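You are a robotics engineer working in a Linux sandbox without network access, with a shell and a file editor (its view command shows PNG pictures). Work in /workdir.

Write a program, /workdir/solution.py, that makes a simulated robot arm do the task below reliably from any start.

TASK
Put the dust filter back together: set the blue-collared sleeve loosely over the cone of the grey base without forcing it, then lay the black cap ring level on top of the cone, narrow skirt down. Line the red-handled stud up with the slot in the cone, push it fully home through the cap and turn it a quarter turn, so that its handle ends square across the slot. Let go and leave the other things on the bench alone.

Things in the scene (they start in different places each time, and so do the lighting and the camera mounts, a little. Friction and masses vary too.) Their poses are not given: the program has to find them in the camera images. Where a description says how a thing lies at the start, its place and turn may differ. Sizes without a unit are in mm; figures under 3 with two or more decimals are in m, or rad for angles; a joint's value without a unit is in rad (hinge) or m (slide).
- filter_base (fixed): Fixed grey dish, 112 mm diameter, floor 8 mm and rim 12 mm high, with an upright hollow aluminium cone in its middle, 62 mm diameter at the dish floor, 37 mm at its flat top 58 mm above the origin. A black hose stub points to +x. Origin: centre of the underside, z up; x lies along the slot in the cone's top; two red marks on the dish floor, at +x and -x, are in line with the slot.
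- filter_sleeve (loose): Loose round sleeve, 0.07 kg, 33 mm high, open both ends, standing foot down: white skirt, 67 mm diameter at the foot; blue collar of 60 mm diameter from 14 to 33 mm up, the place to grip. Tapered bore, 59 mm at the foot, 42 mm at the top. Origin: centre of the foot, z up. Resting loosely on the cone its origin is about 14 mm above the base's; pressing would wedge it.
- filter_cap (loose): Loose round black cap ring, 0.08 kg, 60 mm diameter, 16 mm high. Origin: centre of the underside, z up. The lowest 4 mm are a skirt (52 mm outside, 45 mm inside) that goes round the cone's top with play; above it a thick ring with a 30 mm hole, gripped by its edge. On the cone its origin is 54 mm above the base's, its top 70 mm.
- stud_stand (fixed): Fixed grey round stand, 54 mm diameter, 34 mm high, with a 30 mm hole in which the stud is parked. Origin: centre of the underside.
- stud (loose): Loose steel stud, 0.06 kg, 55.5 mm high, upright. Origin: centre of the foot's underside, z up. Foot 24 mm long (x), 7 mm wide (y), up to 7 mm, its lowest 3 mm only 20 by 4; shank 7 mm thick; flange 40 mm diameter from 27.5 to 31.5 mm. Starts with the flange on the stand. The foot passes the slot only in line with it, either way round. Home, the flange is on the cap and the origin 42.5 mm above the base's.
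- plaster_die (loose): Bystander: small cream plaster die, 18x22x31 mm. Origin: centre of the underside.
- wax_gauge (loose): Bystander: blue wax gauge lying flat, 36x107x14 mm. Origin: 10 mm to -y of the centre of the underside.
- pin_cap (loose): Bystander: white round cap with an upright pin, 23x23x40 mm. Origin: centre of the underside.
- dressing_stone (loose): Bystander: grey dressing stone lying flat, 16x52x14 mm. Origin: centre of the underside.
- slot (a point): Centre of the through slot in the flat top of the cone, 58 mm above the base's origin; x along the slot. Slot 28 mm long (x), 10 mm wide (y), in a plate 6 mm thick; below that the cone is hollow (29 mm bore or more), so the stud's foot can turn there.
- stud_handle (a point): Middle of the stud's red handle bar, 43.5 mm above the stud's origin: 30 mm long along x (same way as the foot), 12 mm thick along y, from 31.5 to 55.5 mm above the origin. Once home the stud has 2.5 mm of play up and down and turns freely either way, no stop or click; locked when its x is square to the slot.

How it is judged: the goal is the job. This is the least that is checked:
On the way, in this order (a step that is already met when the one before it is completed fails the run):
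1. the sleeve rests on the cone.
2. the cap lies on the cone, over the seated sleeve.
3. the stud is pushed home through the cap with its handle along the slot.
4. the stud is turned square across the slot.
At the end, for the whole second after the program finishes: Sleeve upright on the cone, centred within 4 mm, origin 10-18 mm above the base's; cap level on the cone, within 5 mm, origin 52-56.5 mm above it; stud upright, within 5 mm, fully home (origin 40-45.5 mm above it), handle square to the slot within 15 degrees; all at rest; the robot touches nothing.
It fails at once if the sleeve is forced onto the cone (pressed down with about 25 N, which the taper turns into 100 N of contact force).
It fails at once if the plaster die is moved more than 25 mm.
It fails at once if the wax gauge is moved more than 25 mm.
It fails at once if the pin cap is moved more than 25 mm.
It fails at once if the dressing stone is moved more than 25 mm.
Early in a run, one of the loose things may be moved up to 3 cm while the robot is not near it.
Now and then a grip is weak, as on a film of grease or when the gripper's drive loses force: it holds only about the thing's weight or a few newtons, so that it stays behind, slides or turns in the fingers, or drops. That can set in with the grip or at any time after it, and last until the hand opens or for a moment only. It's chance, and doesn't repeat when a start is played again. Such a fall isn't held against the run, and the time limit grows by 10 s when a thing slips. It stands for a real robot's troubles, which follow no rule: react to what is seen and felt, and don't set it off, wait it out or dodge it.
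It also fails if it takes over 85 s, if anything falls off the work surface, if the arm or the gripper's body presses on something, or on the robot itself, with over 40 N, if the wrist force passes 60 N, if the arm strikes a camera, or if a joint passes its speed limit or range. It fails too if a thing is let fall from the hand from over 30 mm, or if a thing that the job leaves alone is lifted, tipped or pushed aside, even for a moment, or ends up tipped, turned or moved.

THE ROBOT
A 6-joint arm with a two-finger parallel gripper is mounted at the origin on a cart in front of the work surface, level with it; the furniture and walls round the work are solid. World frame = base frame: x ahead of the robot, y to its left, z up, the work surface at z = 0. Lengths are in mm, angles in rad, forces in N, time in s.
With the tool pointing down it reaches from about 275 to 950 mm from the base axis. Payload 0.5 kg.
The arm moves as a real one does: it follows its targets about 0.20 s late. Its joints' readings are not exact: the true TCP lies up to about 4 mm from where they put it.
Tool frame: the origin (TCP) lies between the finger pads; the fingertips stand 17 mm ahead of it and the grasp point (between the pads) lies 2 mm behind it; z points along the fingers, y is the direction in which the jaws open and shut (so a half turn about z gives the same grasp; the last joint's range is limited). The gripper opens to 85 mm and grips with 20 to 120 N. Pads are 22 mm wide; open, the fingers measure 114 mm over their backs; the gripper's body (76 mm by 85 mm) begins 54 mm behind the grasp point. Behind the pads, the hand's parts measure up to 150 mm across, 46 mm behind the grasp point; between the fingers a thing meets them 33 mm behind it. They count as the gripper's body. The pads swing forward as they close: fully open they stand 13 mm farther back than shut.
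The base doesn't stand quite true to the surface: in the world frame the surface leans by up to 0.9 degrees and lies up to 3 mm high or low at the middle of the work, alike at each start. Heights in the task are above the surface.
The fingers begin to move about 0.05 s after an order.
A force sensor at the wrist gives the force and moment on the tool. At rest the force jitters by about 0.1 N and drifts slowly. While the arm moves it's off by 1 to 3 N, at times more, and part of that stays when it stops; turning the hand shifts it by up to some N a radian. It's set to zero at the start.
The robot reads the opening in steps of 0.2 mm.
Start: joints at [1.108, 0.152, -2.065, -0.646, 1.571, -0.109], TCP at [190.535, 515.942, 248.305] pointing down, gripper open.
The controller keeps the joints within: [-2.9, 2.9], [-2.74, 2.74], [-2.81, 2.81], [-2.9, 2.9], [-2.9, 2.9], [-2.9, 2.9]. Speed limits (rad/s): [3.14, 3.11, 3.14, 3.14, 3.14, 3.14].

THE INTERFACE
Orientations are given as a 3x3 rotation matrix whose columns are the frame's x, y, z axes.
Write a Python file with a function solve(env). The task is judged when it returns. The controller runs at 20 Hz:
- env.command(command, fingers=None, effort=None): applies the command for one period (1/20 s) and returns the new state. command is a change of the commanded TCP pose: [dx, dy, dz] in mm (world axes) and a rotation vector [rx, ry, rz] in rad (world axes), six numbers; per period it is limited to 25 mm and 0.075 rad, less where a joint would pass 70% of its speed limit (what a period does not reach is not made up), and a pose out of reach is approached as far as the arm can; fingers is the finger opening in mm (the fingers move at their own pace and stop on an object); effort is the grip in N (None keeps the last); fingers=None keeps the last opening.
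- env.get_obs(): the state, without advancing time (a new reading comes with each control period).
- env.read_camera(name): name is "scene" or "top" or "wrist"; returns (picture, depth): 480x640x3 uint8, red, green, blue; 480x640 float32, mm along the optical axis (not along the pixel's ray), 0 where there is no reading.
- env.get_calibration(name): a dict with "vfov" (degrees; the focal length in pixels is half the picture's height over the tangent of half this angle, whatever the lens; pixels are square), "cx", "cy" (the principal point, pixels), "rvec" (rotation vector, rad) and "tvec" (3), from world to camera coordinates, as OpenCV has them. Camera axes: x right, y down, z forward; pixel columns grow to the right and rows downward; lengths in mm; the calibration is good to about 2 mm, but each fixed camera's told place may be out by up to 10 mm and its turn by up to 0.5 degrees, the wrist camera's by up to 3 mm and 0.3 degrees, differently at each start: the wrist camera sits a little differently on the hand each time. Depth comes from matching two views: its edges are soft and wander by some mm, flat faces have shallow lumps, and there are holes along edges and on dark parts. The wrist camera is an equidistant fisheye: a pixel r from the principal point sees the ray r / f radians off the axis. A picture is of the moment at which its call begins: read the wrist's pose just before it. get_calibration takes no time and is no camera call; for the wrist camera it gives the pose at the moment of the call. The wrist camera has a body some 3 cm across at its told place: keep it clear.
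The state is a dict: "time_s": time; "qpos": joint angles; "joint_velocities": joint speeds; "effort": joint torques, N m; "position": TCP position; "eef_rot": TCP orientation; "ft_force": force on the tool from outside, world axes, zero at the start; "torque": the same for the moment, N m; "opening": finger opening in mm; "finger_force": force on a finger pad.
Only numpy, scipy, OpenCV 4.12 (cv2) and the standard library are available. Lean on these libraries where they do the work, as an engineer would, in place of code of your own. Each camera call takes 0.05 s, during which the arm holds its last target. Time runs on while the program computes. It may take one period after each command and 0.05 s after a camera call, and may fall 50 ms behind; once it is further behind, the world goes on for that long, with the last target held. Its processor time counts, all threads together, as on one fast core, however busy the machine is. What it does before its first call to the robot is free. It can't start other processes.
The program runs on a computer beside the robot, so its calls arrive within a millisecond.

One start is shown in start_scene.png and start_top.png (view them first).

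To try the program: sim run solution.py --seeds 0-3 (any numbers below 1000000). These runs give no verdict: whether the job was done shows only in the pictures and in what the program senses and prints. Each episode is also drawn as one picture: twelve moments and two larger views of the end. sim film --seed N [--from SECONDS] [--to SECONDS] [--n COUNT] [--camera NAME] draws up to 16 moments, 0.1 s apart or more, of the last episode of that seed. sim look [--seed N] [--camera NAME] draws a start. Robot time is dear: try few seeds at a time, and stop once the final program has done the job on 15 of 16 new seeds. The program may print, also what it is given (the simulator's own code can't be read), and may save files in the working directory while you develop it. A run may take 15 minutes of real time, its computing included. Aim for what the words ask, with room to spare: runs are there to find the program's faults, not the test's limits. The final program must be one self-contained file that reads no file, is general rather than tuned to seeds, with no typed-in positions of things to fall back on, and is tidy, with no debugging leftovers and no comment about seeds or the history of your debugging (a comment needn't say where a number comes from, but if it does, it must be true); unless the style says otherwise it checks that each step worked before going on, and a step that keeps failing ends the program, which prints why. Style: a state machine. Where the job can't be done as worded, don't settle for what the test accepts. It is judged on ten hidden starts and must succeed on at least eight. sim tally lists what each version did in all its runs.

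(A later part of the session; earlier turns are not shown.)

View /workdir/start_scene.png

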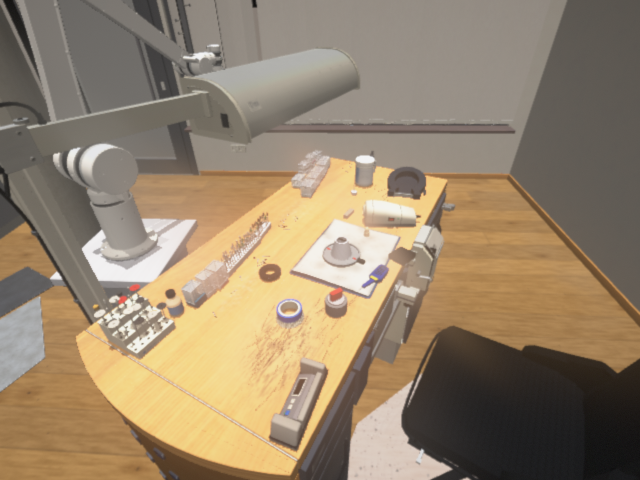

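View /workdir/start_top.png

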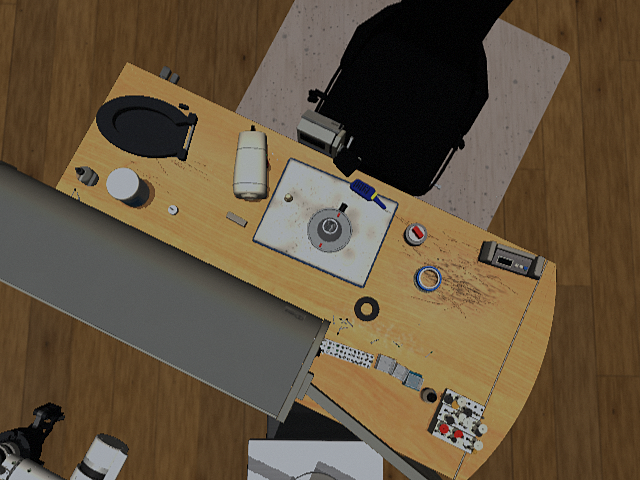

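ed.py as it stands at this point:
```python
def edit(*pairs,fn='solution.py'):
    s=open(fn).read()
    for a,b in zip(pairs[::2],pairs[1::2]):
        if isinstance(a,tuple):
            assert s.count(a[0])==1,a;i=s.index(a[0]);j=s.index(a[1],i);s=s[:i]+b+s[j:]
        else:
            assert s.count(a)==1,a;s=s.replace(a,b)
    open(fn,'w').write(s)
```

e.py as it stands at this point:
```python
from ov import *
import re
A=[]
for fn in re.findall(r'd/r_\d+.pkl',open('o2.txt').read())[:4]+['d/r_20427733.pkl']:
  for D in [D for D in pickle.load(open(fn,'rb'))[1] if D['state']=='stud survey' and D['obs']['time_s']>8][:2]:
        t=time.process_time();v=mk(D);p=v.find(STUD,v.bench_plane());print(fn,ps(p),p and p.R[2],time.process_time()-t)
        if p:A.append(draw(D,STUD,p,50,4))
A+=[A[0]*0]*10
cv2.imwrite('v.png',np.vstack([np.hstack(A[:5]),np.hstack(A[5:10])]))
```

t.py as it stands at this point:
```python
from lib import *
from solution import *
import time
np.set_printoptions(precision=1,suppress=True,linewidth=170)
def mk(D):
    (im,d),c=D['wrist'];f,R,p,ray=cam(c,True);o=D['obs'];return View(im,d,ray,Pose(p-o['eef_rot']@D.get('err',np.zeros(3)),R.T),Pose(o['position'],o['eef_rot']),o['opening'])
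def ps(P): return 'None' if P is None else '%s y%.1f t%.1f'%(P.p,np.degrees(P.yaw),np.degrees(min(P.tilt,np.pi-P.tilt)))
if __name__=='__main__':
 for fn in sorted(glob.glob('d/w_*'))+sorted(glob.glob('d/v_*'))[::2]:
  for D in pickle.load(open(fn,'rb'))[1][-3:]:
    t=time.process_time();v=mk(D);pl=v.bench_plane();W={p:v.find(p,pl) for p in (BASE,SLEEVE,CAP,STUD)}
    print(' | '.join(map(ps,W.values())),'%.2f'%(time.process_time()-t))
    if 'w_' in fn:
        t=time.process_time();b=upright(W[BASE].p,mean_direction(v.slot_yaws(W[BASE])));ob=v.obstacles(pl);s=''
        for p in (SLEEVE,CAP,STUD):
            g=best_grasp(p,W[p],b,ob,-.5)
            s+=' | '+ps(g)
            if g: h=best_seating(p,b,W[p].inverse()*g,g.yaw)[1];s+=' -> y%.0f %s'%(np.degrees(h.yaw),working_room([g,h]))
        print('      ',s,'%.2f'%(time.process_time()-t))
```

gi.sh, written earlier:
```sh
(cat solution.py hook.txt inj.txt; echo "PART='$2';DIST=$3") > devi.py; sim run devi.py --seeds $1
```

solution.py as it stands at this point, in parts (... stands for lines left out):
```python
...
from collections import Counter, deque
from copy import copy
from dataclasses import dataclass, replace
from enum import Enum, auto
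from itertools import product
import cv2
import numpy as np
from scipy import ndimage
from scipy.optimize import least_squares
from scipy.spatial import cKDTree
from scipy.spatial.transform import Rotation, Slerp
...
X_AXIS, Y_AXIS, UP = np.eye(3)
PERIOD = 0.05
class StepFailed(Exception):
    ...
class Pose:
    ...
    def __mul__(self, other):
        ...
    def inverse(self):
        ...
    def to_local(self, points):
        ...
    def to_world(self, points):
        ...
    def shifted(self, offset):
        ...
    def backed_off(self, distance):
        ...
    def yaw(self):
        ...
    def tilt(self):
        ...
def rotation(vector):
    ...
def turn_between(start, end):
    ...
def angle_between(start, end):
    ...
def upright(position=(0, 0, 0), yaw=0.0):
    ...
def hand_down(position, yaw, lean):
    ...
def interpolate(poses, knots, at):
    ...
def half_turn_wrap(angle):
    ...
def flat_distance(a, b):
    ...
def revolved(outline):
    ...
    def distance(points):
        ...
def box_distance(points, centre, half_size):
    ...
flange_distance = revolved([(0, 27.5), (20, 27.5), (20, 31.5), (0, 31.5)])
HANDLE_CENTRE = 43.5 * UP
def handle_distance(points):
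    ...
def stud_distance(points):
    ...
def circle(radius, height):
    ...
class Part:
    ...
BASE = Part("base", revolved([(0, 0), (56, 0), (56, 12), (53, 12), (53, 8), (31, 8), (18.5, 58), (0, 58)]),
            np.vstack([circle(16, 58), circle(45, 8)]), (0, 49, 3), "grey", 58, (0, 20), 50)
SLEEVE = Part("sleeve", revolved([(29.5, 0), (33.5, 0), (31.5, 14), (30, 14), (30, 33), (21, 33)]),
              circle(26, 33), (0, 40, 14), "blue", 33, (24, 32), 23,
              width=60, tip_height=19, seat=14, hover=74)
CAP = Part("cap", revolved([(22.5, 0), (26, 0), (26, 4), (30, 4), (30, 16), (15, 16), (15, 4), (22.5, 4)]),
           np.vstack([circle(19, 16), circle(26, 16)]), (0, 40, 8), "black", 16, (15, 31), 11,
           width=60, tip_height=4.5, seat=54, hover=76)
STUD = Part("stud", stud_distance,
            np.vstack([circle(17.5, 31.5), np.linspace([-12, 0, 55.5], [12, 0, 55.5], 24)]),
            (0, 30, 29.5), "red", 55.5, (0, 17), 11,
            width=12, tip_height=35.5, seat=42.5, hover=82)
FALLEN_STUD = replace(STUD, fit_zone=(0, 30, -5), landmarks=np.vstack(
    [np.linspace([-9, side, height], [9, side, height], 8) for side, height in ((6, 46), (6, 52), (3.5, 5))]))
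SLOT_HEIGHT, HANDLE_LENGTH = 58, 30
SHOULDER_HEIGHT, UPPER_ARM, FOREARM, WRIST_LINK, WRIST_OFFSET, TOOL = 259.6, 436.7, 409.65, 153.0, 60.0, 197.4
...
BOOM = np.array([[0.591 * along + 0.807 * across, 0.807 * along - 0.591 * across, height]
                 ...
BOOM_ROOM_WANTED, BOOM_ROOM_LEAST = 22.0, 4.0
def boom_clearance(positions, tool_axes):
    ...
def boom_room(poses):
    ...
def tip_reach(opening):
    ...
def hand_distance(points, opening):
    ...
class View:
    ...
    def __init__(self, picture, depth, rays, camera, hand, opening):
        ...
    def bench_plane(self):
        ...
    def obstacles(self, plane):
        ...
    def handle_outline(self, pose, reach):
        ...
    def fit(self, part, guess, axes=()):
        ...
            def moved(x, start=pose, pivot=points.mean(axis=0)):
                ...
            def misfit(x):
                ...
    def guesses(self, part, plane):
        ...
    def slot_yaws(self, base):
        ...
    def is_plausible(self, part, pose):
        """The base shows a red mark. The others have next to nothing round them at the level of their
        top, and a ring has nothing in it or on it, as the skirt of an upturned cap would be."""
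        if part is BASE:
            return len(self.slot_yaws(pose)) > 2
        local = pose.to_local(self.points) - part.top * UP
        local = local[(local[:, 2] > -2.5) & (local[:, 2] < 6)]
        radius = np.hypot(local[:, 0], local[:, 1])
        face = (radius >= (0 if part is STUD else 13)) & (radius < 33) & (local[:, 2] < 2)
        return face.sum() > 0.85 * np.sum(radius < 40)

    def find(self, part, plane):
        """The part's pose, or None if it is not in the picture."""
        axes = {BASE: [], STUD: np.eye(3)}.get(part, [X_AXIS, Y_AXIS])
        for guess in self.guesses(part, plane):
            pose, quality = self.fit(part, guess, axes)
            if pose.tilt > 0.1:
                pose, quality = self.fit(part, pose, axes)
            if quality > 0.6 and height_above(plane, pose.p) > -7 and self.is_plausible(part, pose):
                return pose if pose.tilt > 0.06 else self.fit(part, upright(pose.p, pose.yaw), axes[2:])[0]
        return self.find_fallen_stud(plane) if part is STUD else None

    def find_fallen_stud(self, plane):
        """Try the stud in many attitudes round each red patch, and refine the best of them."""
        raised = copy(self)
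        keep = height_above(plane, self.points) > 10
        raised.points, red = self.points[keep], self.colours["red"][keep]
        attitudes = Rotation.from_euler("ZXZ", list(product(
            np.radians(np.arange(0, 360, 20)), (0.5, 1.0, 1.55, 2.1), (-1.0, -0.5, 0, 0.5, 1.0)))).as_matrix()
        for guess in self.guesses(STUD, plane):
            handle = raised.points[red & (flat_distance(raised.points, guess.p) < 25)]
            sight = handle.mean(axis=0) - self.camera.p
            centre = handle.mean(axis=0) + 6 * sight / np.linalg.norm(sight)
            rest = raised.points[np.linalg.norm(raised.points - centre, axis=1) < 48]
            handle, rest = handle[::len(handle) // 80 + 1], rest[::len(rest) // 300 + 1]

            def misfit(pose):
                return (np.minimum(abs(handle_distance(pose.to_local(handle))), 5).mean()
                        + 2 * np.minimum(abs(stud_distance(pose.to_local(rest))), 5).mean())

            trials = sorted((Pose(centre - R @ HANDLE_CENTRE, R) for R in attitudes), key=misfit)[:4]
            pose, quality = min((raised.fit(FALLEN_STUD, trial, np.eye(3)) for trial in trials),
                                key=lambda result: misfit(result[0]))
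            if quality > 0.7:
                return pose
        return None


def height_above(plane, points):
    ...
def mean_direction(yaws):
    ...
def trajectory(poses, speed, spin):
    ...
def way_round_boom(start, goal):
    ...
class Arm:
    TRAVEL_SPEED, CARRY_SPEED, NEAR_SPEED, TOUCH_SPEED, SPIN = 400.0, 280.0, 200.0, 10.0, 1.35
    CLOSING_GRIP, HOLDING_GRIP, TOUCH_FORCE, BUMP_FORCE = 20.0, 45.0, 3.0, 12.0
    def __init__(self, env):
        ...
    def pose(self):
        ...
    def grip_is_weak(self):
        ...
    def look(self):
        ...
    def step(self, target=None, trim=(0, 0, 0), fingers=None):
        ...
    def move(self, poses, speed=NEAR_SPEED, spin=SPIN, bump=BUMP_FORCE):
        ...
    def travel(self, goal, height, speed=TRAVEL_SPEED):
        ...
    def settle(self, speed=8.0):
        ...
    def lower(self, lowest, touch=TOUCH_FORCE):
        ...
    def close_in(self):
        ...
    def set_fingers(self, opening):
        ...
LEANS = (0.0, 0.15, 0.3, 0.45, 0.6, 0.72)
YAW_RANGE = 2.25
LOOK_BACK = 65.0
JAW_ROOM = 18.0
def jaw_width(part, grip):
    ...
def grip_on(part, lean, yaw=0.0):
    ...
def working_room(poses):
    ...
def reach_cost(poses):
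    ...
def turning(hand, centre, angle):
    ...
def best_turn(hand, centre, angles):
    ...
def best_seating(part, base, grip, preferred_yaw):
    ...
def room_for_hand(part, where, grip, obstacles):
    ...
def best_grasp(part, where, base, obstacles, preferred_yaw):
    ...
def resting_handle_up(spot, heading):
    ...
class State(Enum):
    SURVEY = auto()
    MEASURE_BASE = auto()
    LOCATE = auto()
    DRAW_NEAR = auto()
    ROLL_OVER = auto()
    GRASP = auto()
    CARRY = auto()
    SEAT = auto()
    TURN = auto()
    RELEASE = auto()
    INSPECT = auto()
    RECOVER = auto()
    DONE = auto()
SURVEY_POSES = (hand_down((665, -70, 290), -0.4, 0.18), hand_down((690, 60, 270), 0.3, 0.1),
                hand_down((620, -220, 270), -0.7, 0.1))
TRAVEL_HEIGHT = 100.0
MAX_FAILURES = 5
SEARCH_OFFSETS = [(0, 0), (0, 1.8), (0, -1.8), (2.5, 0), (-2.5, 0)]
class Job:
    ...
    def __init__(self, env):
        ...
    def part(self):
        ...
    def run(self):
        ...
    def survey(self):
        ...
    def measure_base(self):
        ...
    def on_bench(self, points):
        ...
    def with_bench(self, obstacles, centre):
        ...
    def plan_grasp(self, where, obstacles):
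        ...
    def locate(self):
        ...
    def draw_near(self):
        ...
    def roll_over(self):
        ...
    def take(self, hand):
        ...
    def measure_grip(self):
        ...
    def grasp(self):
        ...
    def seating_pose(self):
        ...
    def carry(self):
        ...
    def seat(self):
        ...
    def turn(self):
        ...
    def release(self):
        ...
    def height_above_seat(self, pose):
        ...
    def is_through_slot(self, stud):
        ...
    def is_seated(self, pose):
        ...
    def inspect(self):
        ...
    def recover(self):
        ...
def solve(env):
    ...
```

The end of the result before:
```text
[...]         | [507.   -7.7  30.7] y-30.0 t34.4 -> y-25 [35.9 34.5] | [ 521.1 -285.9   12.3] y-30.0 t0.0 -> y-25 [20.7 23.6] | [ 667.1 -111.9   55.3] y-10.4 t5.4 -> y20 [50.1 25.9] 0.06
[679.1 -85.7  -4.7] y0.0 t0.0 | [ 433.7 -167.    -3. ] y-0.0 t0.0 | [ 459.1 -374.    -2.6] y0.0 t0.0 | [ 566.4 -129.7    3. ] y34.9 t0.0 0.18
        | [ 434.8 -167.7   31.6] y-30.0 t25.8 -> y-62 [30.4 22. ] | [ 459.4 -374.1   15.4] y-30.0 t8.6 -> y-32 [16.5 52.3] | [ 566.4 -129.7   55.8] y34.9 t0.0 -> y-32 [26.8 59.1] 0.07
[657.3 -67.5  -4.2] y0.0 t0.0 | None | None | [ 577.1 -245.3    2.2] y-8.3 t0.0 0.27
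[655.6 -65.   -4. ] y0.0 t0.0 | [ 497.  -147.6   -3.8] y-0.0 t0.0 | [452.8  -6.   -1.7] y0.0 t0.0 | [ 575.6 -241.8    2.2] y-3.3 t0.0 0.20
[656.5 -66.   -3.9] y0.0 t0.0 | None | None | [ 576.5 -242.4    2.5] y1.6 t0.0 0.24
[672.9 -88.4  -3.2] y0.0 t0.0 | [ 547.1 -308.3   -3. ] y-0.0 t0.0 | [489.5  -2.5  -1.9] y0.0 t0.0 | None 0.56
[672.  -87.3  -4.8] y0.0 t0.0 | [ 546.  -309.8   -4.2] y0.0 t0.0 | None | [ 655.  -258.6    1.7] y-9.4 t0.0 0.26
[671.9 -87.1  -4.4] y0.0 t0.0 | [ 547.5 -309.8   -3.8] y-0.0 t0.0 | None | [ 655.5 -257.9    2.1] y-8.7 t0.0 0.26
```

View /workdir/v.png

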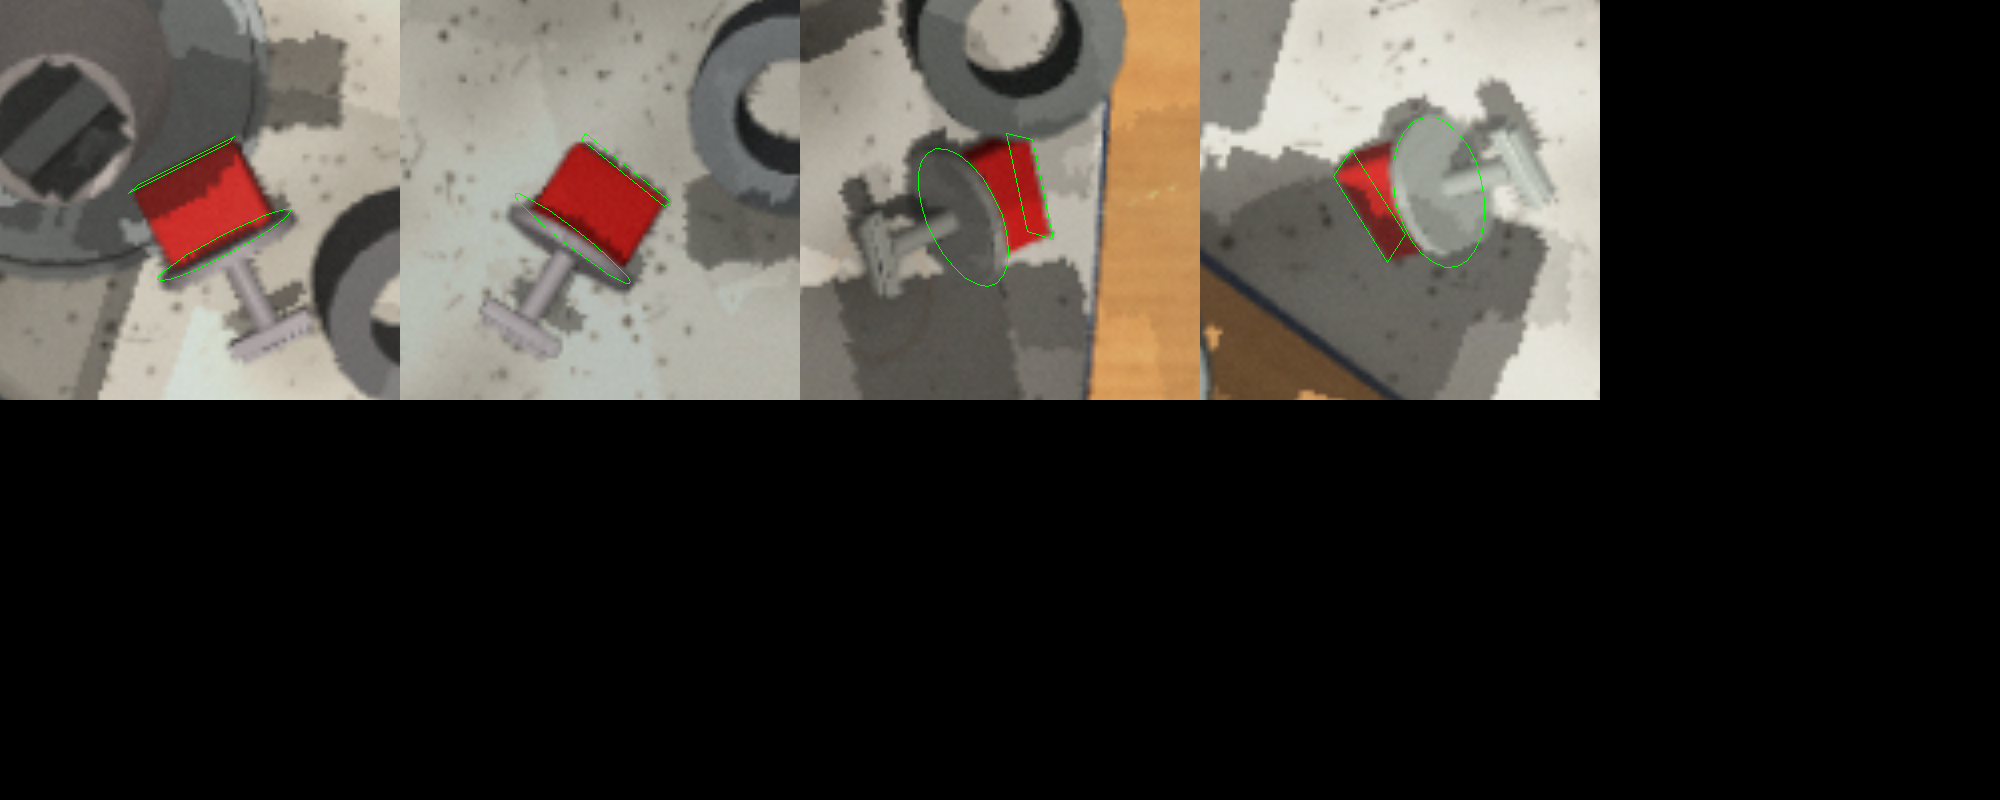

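```bash
cd /workdir; python - <<'E'
from ed import edit
edit("(local[:, 2] < 6)]","(local[:, 2] < (6 if part is CAP else 2))]",
"if quality > 0.7:","if quality > 0.6:",
"""                return pose if pose.tilt > 0.06 else self.fit(part, upright(pose.p, pose.yaw), axes[2:])[0]
""","""                if pose.tilt < (0.11 if part is STUD else 0.06):
                    pose, _ = self.fit(part, upright(pose.p, pose.yaw), axes[2:])
                return pose
""",
"axis=1) < 48]","axis=1) < 46]",
"""                return (np.minimum(abs(handle_distance(pose.to_local(handle))), 5).mean()
                        + 2 * np.minimum(abs(stud_distance(pose.to_local(rest))), 5).mean())
""","""                gaps = (handle_distance(pose.to_local(handle)), stud_distance(pose.to_local(rest)),
                        cloud.query(pose.to_world(FALLEN_STUD.landmarks))[0])
                return sum(np.minimum(abs(gap), 7).mean() for gap in gaps)
""",
"            handle, rest = handle[::","            cloud = cKDTree(rest)\n            handle, rest = handle[::")
E
OMP_NUM_THREADS=1 python e.py; cat > reg.py <<'E'
from t import *
import collections
S=collections.defaultdict(list)
for fn in sorted(glob.glob('d/r_*')):
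  for D in pickle.load(open(fn,'rb'))[1]:
    n,st=D['state'].split()
    if st in('locate','inspect') or D['obs']['time_s']<4.5 and st=='survey':
      v=mk(D);pl=D['plane'] if D['plane'] is not None else v.bench_plane()
      for part in (BASE,SLEEVE,CAP,STUD):
        if part.name!=n and st!='survey':continue
        p=v.find(part,pl)
        if p is None: print('MISS',fn,D['state'],part.name);continue
        q=np.mean(cKDTree(v.points[flat_distance(v.points,p.p)<60]).query(p.to_world(part.landmarks))[0]<3.5)
        l=p.to_local(v.points)-part.top*UP;r=np.hypot(l[:,0],l[:,1]);w=(l[:,2]>-2.5)&(l[:,2]<(6 if part is CAP else 2))
        f=w&(r>=(0 if part is STUD else 13))&(r<33)&(l[:,2]<2)
        S[part.name+' '+st].append((q,f.sum()/(w&(r<40)).sum(),v.colours[part.colour][f].mean(),len(v.slot_yaws(p)) if part is BASE else 0))
np.set_printoptions(precision=2)
for k in sorted(S):print(k,len(S[k]),'min quality/plaus/colour/marks',np.min(S[k],0),'median',np.median(S[k],0))
E
OMP_NUM_THREADS=1 python reg.py; sh gi.sh 4-7 stud 110 > o3.txt; grep -v -e ' sleeve ' -e ' cap ' o3.txt | cut -c1-190
```

```text
d/r_20797552.pkl [693.3  -3.9   3.9] y-105.6 t83.2 [0.5 0.8 0.1] 0.3729747539999999
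d/r_20797552.pkl [623.7 -22.8  21.1] y137.7 t76.1 [-0.1  1.  -0.2] 0.45787360599999993
d/r_20797802.pkl None None 0.37029850200000025
d/r_20797015.pkl [623.8  42.1  33. ] y31.2 t61.6 [-0.   0.9 -0.5] 0.4227689830000001
d/r_20797015.pkl [625.2  41.4  34.9] y29.5 t58.5 [-0.   0.9 -0.5] 0.4553182960000002
d/r_20797032.pkl [ 560.6 -130.2    3.9] y115.4 t81.8 [0.6 0.8 0.1] 0.3879448779999999
d/r_20797032.pkl None None 0.03370598299999994
d/r_20427733.pkl None None 0.03714975400000009
d/r_20427733.pkl [655.    7.2  33.3] y-133.9 t60.0 [-0.1  0.9 -0.5] 0.5116264269999999
MISS d/r_19371568.pkl sleeve survey base
MISS d/r_19371568.pkl sleeve survey sleeve
MISS d/r_19678491.pkl sleeve survey cap
MISS d/r_19878872.pkl sleeve survey sleeve
MISS d/r_19878872.pkl sleeve survey cap
MISS d/r_19878911.pkl sleeve survey cap
MISS d/r_20008357.pkl sleeve survey cap
MISS d/r_20008357.pkl sleeve survey sleeve
MISS d/r_20797032.pkl stud survey cap
MISS d/r_20890470.pkl sleeve survey cap
MISS d/r_20965188.pkl cap survey cap
MISS d/r_20965188.pkl cap survey cap
base survey 38 min quality/plaus/colour/marks [0.6  0.51 1.   8.  ] median [ 0.89  0.63  1.   26.  ]
cap inspect 21 min quality/plaus/colour/marks [0.94 1.   1.   0.  ] median [1. 1. 1. 0.]
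cap locate 28 min quality/plaus/colour/marks [0.98 1.   1.   0.  ] median [1. 1. 1. 0.]
cap survey 31 min quality/plaus/colour/marks [0.62 0.93 0.98 0.  ] median [0.92 0.98 1.   0.  ]
sleeve inspect 21 min quality/plaus/colour/marks [0.71 1.   0.38 0.  ] median [0.79 1.   0.41 0.  ]
sleeve locate 26 min quality/plaus/colour/marks [1.   1.   0.38 0.  ] median [1.   1.   0.45 0.  ]
sleeve survey 36 min quality/plaus/colour/marks [0.62 0.99 0.3  0.  ] median [1.   1.   0.48 0.  ]
stud inspect 19 min quality/plaus/colour/marks [0.94 1.   1.   0.  ] median [0.94 1.   1.   0.  ]
stud locate 26 min quality/plaus/colour/marks [0.92 1.   1.   0.  ] median [0.94 1.   1.   0.  ]
stud survey 39 min quality/plaus/colour/marks [0.81 1.   0.99 0.  ] median [0.94 1.   1.   0.  ]
seed 4: ran (53.75 s, 0.35 s of it while the program computed)
  peaks (forces smoothed over 0.04 s; joint_speed as a share of its limit): {'wrist_N': 7.02, 'joint_speed': 0.46}
  printed:
    d/r_21220615.pkl
     29.0 stud locate [645.  -56.1  -0.7] yaw 32.7 tilt 0.0 grasp [645.  -56.1  52.1] yaw 32.7 tilt 0.0 | dF 3.9 room 33
     31.4 stud grasp inhand [-0.8 -0.2 53.7] yaw -0.0 tilt 0.9 w 10.9 ff 50 | dF 9.0 room 39
    INJECT 32.1417 [645.1 -52.3 125.2]
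     32.4 stud carry  WEAK 5 [(32.24, 0, 17), (32.29, 0, 18), (32.34, 0, 18), (32.44, 0, 5)] | dF 1.8 room 39
    stud, CARRY: it slipped out of the fingers
     32.7 stud recover  | dF 1.7 room 37
     38.2 stud survey  | dF 2.4 room 36
    stud, SURVEY: cannot find the stud
     38.3 stud recover  | dF 0.0 room 127
     42.9 stud survey  | dF 2.9 room 106
    stud, SURVEY: cannot find the stud
     43.0 stud recover  | dF 0.0 room 127
     47.6 stud survey  | dF 3.3 room 106
    stud, SURVEY: cannot find the stud
     47.7 stud recover  | dF 0.0 room 127
     52.3 stud survey  | dF 3.0 room 106
    stud, SURVEY: cannot find the stud
    Giving up: the steps for the stud failed 5 times.
seed 5: stopped at 35.58 s: the arm or the gripper's body pressed on something with over 40 N (arm forearm on bench_lamp_c4) (35.58 s, 0.72 s of it while the program computed)
  peaks (forces smoothed over 0.04 s; joint_speed as a share of its limit): {'wrist_N': 9.88, 'joint_speed': 0.42}
  printed:
    d/r_21220679.pkl
     26.9 stud locate [700.9 -95.9  -0.3] yaw 9.0 tilt 0.0 grasp [703.5 -95.5  54. ] yaw 9.0 tilt 8.6 | dF 2.4 room 40
     29.4 stud grasp inhand [ 5.  -0.4 55.3] yaw 0.0 tilt 8.1 w 10.9 ff 51 | dF 9.2 room 36
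    INJECT 30.1667 [691.3 -83.2 136.5]
     30.5 stud carry  WEAK 5 [(30.27, 0, 17), (30.32, 0, 18), (30.37, 0, 18), (30.47, 0, 5)] | dF 2.1 room 42
    stud, CARRY: it slipped out of the fingers
     30.8 stud recover  | dF 1.5 room 46
     32.8 stud survey  | dF 1.8 room 43
     34.8 stud locate [686.  -49.7  -1.5] yaw 71.3 tilt 48.3 grasp [656.  -33.3  43.3] yaw -17.8 tilt 10.1 | dF 2.3 room 23
     35.6 stud grasp inhand [ 5.  -0.4 55.3] yaw 0.0 tilt 8.1 w 48.0 ff 0 | dF 1.0 room 21
seed 6: ran (83.01 s, 2.81 s of it while the program computed)
  peaks (forces smoothed over 0.04 s; joint_speed as a share of its limit): {'wrist_N': 11.36, 'joint_speed': 0.48}
  printed:
    d/r_21220595.pkl
     29.6 stud locate [651.8 -53.5   5. ] yaw -6.6 tilt 0.0 grasp [661.5 -54.6  61. ] yaw -6.6 tilt 34.4 | dF 3.6 room 26
     31.9 stud grasp inhand [23.1 -0.1 53.5] yaw -0.1 tilt 33.6 w 10.5 ff 50 | dF 7.2 room 26
    INJECT 33.0583 [585.2  10.8 147.6]
     33.4 stud carry  WEAK 5 [(33.16, 0, 16), (33.21, 0, 18), (33.26, 0, 18), (33.36, 0, 5)] | dF 3.0 room 32
    stud, CARRY: it slipped out of the fingers
     33.7 stud recover  | dF 0.9 room 49
     35.7 stud survey  | dF 3.1 room 47
     38.0 stud locate [587.8  19.6  34.4] yaw 46.7 tilt 59.8 grasp None | dF 2.0 room 44
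     46.2 stud roll_over  | dF 6.3 room 23
     48.8 stud locate [625.9  82.9  -5.7] yaw 46.2 tilt 38.7 grasp [646.5  62.6  41.9] yaw -43.7 tilt 12.9 | dF 4.9 room 24
     53.9 stud grasp inhand [-32.7  -0.1  48.7] yaw -90.0 tilt 45.2 w 27.9 ff 45 | dF 5.9 room 32
    stud, GRASP: the grip does not hold it firmly
     54.1 stud recover  | dF 4.7 room 32
     55.4 stud locate [616.7  91.4   3. ] yaw 47.6 tilt 57.7 grasp [648.4  62.6  38.7] yaw -42.4 tilt 31.9 | dF 1.1 room 32
     59.3 stud grasp inhand [-17.3  -0.6  54. ] yaw -90.0 tilt 26.3 w 28.3 ff 47 | dF 2.5 room 46
     62.0 stud carry  | dF 5.9 room 32
     65.2 stud seat inhand [-18.6  -0.5  53.3] yaw -90.0 tilt 27.9 w 28.3 ff 48 at [ 0.6  0.6 39.7] | dF 3.1 room 33
     68.9 stud turn  | dF 4.4 room 5
     70.1 stud release  | dF 1.8 room 5
     70.1 stud inspect [ 4.6  1.1 29.9] yaw 81.8 tilt 0.0
    stud, INSPECT: it does not sit right
     70.2 stud recover  | dF 0.0 room 29
     72.3 stud locate [513.   66.7  31.5] yaw 74.1 tilt 0.0 grasp [515.7  76.   87.5] yaw 74.1 tilt 34.4 | dF 6.2 room 10
     74.0 stud grasp inhand [23.5 -0.4 53. ] yaw 0.0 tilt 34.3 w 11.3 ff 24 | dF 3.9 room 42
     76.0 stud turn  WEAK 38 [(74.1, 24, 11), (74.15, 24, 11), (74.2, 24, 11), (75.95, 24, 11)] | dF 12.2 room 41
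     77.1 stud release  | dF 8.9 room 46
     77.1 stud inspect [-0.2 -0.2 31. ] yaw 90.1 tilt 0.0
    stud, INSPECT: it does not sit right
     77.2 stud recover  | dF 0.0 room 61
     78.0 stud locate [505.8  66.4  31.8] yaw 81.8 tilt 0.0 grasp [507.2  76.1  87.8] yaw 81.8 tilt 34.4 | dF 0.7 room 61
     79.8 stud grasp inhand [23.6 -0.5 53. ] yaw 0.0 tilt 34.3 w 11.3 ff 24 | dF 4.3 room 46
     80.4 stud turn  WEAK 11 [(79.86, 24, 11), (79.91, 24, 11), (79.96, 24, 11), (80.36, 24, 11)] | dF 5.6 room 46
     81.5 stud release  | dF 10.0 room 46
     81.5 stud inspect [-0.2 -0.5 31.2] yaw 91.8 tilt 0.0
    stud, INSPECT: it does not sit right
    Giving up: the steps for the stud failed 5 times.
seed 7: ran (50.14 s, 4.74 s of it while the program computed)
  peaks (forces smoothed over 0.04 s; joint_speed as a share of its limit): {'wrist_N': 16.02, 'joint_speed': 0.42}
  printed:
    d/r_21220538.pkl
     31.4 stud locate [ 645.8 -136.     2.2] yaw 24.6 tilt 0.0 grasp [ 648.1 -135.    56.5] yaw 24.6 tilt 8.6 | dF 2.4 room 74
     33.8 stud grasp inhand [ 4.8 -0.7 55.3] yaw 0.0 tilt 7.5 w 10.7 ff 50 | dF 10.0 room 52
    INJECT 34.9083 [640.5 -26.2 142.2]
     35.2 stud carry  WEAK 5 [(35.01, 0, 16), (35.06, 0, 18), (35.11, 0, 18), (35.21, 0, 5)] | dF 1.8 room 40
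    stud, CARRY: it slipped out of the fingers
     35.5 stud recover  | dF 1.3 room 38
     37.6 stud survey  | dF 2.0 room 38
     40.0 stud locate [ 646.8 -121.4   34.3] yaw -173.1 tilt 60.1 grasp None | dF 1.8 room 54
     40.0 stud roll_over 
    stud, ROLL_OVER: there is no way to take hold of it as it lies
     40.9 stud recover  | dF 0.0 room 53
     41.5 stud locate [ 644.1 -122.2   31.8] yaw -179.8 tilt 64.9 grasp None | dF 0.3 room 52
     41.5 stud roll_over 
    stud, ROLL_OVER: there is no way to take hold of it as it lies
     42.4 stud recover  | dF 0.0 room 52
     42.9 stud locate None grasp None | dF 0.2 room 52
    stud, LOCATE: it is not where it was last seen
     43.8 stud recover  | dF 0.0 room 53
     45.5 stud survey  | dF 1.5 room 53
     48.0 stud locate [ 646.1 -121.1   32.6] yaw -176.2 tilt 61.4 grasp None | dF 1.7 room 52
     48.0 stud roll_over 
    stud, ROLL_OVER: there is no way to take hold of it as it lies
    Giving up: the steps for the stud failed 5 times.
seed 4 drawn, picture: /workdir/pics/film_60_4.png
seed 5 drawn, picture: /workdir/pics/film_60_5.png
seed 6 drawn, picture: /workdir/pics/film_60_6.png
seed 7 drawn, picture: /workdir/pics/film_60_7.png
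4 run
```

```bash
cd /workdir; python - <<'E'
from t import *
L,V=pickle.load(open('d/r_21220679.pkl','rb'))
for s,t,o in L[-14:]:
    print(round(o['time_s'],2),o['position'],np.degrees(o['qpos']),o['effort'][:3],boom_room([Pose(o['position'],o['eef_rot'])]))
# swept volume of the forearm in all contact-free runs, against the forearm at the contact
def frame(q):
    e=np.array([436.7*np.sin(q[1]),0,259.6+436.7*np.cos(q[1])]);Rz=rotation(q[0]*UP)
    return Pose(Rz@e,Rz@rotation((q[1]-q[2])*Y_AXIS))
F=frame(L[-1][2]['qpos'])
Q=[o['qpos'] for fn in glob.glob('d/r_*') if '21220679' not in fn for s,t,o in pickle.load(open(fn,'rb'))[0]]
Q+=[o['qpos'] for s,t,o in L[:-4]]
np.save('d/Q.npy',Q)
G=np.array([[x,y,z] for z in range(80,410,20) for x in (-24,0,24) for y in (0,24)],float);W=F.to_world(G)
d=np.min([box_distance(frame(q).to_local(W),[0,12,205],[24,12,205]) for q in Q],0)
for i in range(0,len(G),6):print(G[i,2],W[i],W[i+4],d[i:i+6])
E
```

View /workdir/pics/film_60_5.png

```bash
cd /workdir; sim film --seed 6 --from 33 --to 63 --n 16 --camera wrist
```

```text
34.63 [654.4 -20.9 107.8] [  -4.1   34.2 -109.2  -56.8   80.1   13.4] [  4.9 -11.    4.5] [23.3]
34.68 [654.3 -20.7 107.5] [  -4.1   34.2 -109.2  -56.8   80.1   13.4] [  4.8 -10.9   4.5] [23.2]
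34.73 [654.2 -20.6 107.2] [  -4.1   34.2 -109.2  -56.8   80.1   13.4] [  4.9 -10.8   4.5] [23.2]
34.78 [654.1 -20.5 107. ] [  -4.1   34.2 -109.3  -56.8   80.1   13.4] [  4.9 -10.6   4.5] [23.1]
35.12 [653.8 -20.3 106.5] [  -4.1   34.3 -109.3  -56.8   80.    13.4] [  4.9 -10.7   4.5] [23.]
35.17 [653.8 -20.3 106.5] [  -4.1   34.3 -109.3  -56.8   80.    13.4] [  4.9 -10.4   4.3] [23.]
35.22 [653.9 -20.3 106.5] [  -4.1   34.3 -109.3  -56.8   80.    13.4] [ 4.5 -9.2  4. ] [22.9]
35.27 [654.1 -20.3 106.4] [  -4.1   34.3 -109.3  -56.9   80.    13.4] [ 3.2 -7.4  3.8] [22.9]
35.32 [654.2 -20.4 105.6] [  -4.1   34.4 -109.3  -57.2   80.    13.4] [ 1.1 -5.6  3.8] [22.7]
35.37 [654.3 -20.4 104.1] [  -4.1   34.6 -109.4  -57.6   80.    13.4] [-2.3 -4.3  3.7] [22.4]
35.42 [654.4 -20.  101.4] [  -4.1   34.9 -109.5  -58.2   80.2   13.4] [-6.5 -3.6  3.7] [21.9]
35.47 [654.4 -20.   97.6] [  -4.1   35.4 -109.6  -58.9   80.3   13.3] [-7.  -4.4  3.7] [21.4]
35.52 [654.4 -20.9  93. ] [  -4.2   35.9 -109.8  -59.7   80.5   13.2] [-6.2 -5.8  4. ] [21.1]
35.57 [655.7 -22.3  89.2] [  -4.4   36.4 -109.7  -60.6   80.6   13.1] [-5.7 -1.4 -0.1] [21.4]
80.0 [323.  -24.7 557.8] [283.2 -21.7 531. ] [-12.  -12.  -12.  -12.  -11.3 -10.5]
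100.0 [334.1 -25.6 541.1] [294.3 -22.5 514.4] [-12.  -11.9 -12.  -12.  -10.1 -10.9]
120.0 [345.2 -26.4 524.5] [305.4 -23.4 497.8] [-11.9 -12.  -12.  -12.  -10.5  -6.4]
140.0 [356.3 -27.3 507.9] [316.5 -24.2 481.2] [-12.  -12.  -12.  -12.   -8.5  -2.1]
160.0 [367.3 -28.1 491.3] [327.6 -25.1 464.6] [-12.  -12.  -12.  -11.9  -8.4   0.5]
180.0 [378.4 -29.  474.7] [338.7 -25.9 448. ] [-12.  -11.9 -12.  -11.9  -8.3   2.3]
200.0 [389.5 -29.8 458. ] [349.8 -26.8 431.3] [-12.  -12.  -11.9 -12.   -8.2   3. ]
220.0 [400.6 -30.7 441.4] [360.9 -27.6 414.7] [-12.  -12.  -12.  -11.9  -8.1   3.2]
240.0 [411.7 -31.5 424.8] [372.  -28.5 398.1] [-11.9 -12.  -12.  -11.7  -8.1   3.2]
260.0 [422.8 -32.3 408.2] [383.1 -29.3 381.5] [-12.  -11.9 -12.  -11.4  -8.    3.1]
280.0 [433.9 -33.2 391.6] [394.2 -30.2 364.9] [-12.  -11.9 -11.9 -11.   -7.9   3.1]
300.0 [445. -34. 375.] [405.3 -31.  348.3] [-12.  -12.  -11.8 -10.7  -7.8   3. ]
320.0 [456.1 -34.9 358.3] [416.4 -31.9 331.6] [-12.  -12.  -11.9 -10.5  -7.7   3. ]
340.0 [467.2 -35.7 341.7] [427.4 -32.7 315. ] [-12.  -12.  -11.6 -10.8  -7.6   2.9]
360.0 [478.3 -36.6 325.1] [438.5 -33.6 298.4] [-11.9 -11.9 -11.3 -11.1  -7.5   2.9]
380.0 [489.4 -37.4 308.5] [449.6 -34.4 281.8] [-11.6 -11.9 -10.2 -11.3  -6.5   2.8]
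400.0 [500.5 -38.3 291.9] [460.7 -35.2 265.2] [ -6.5 -11.1  -6.2 -11.6   6.1   2.8]
```

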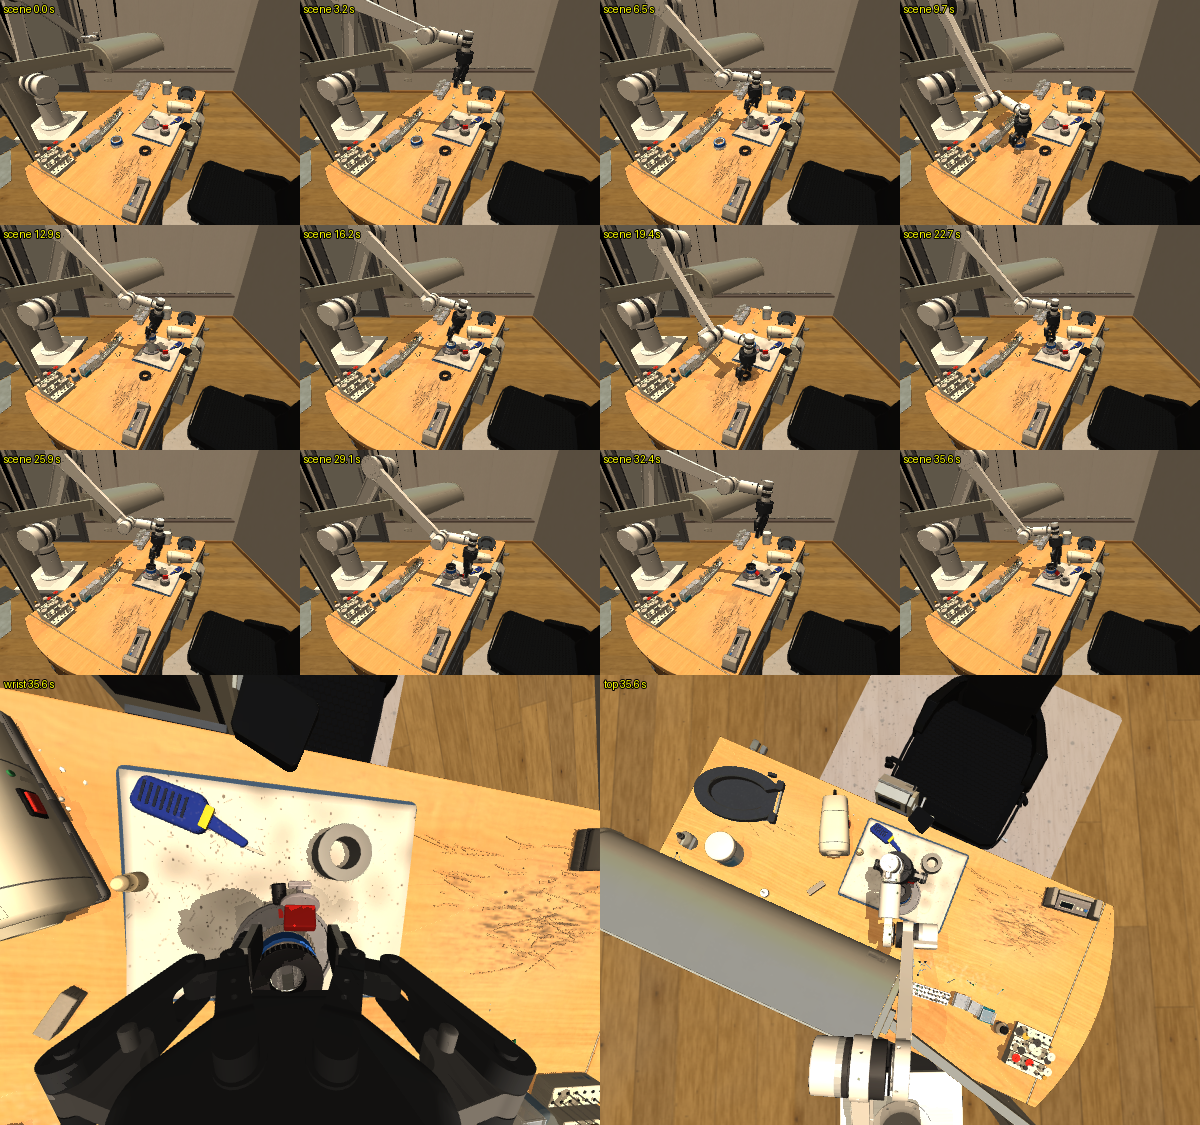

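```text
picture: /workdir/pics/part_2_6.png
```

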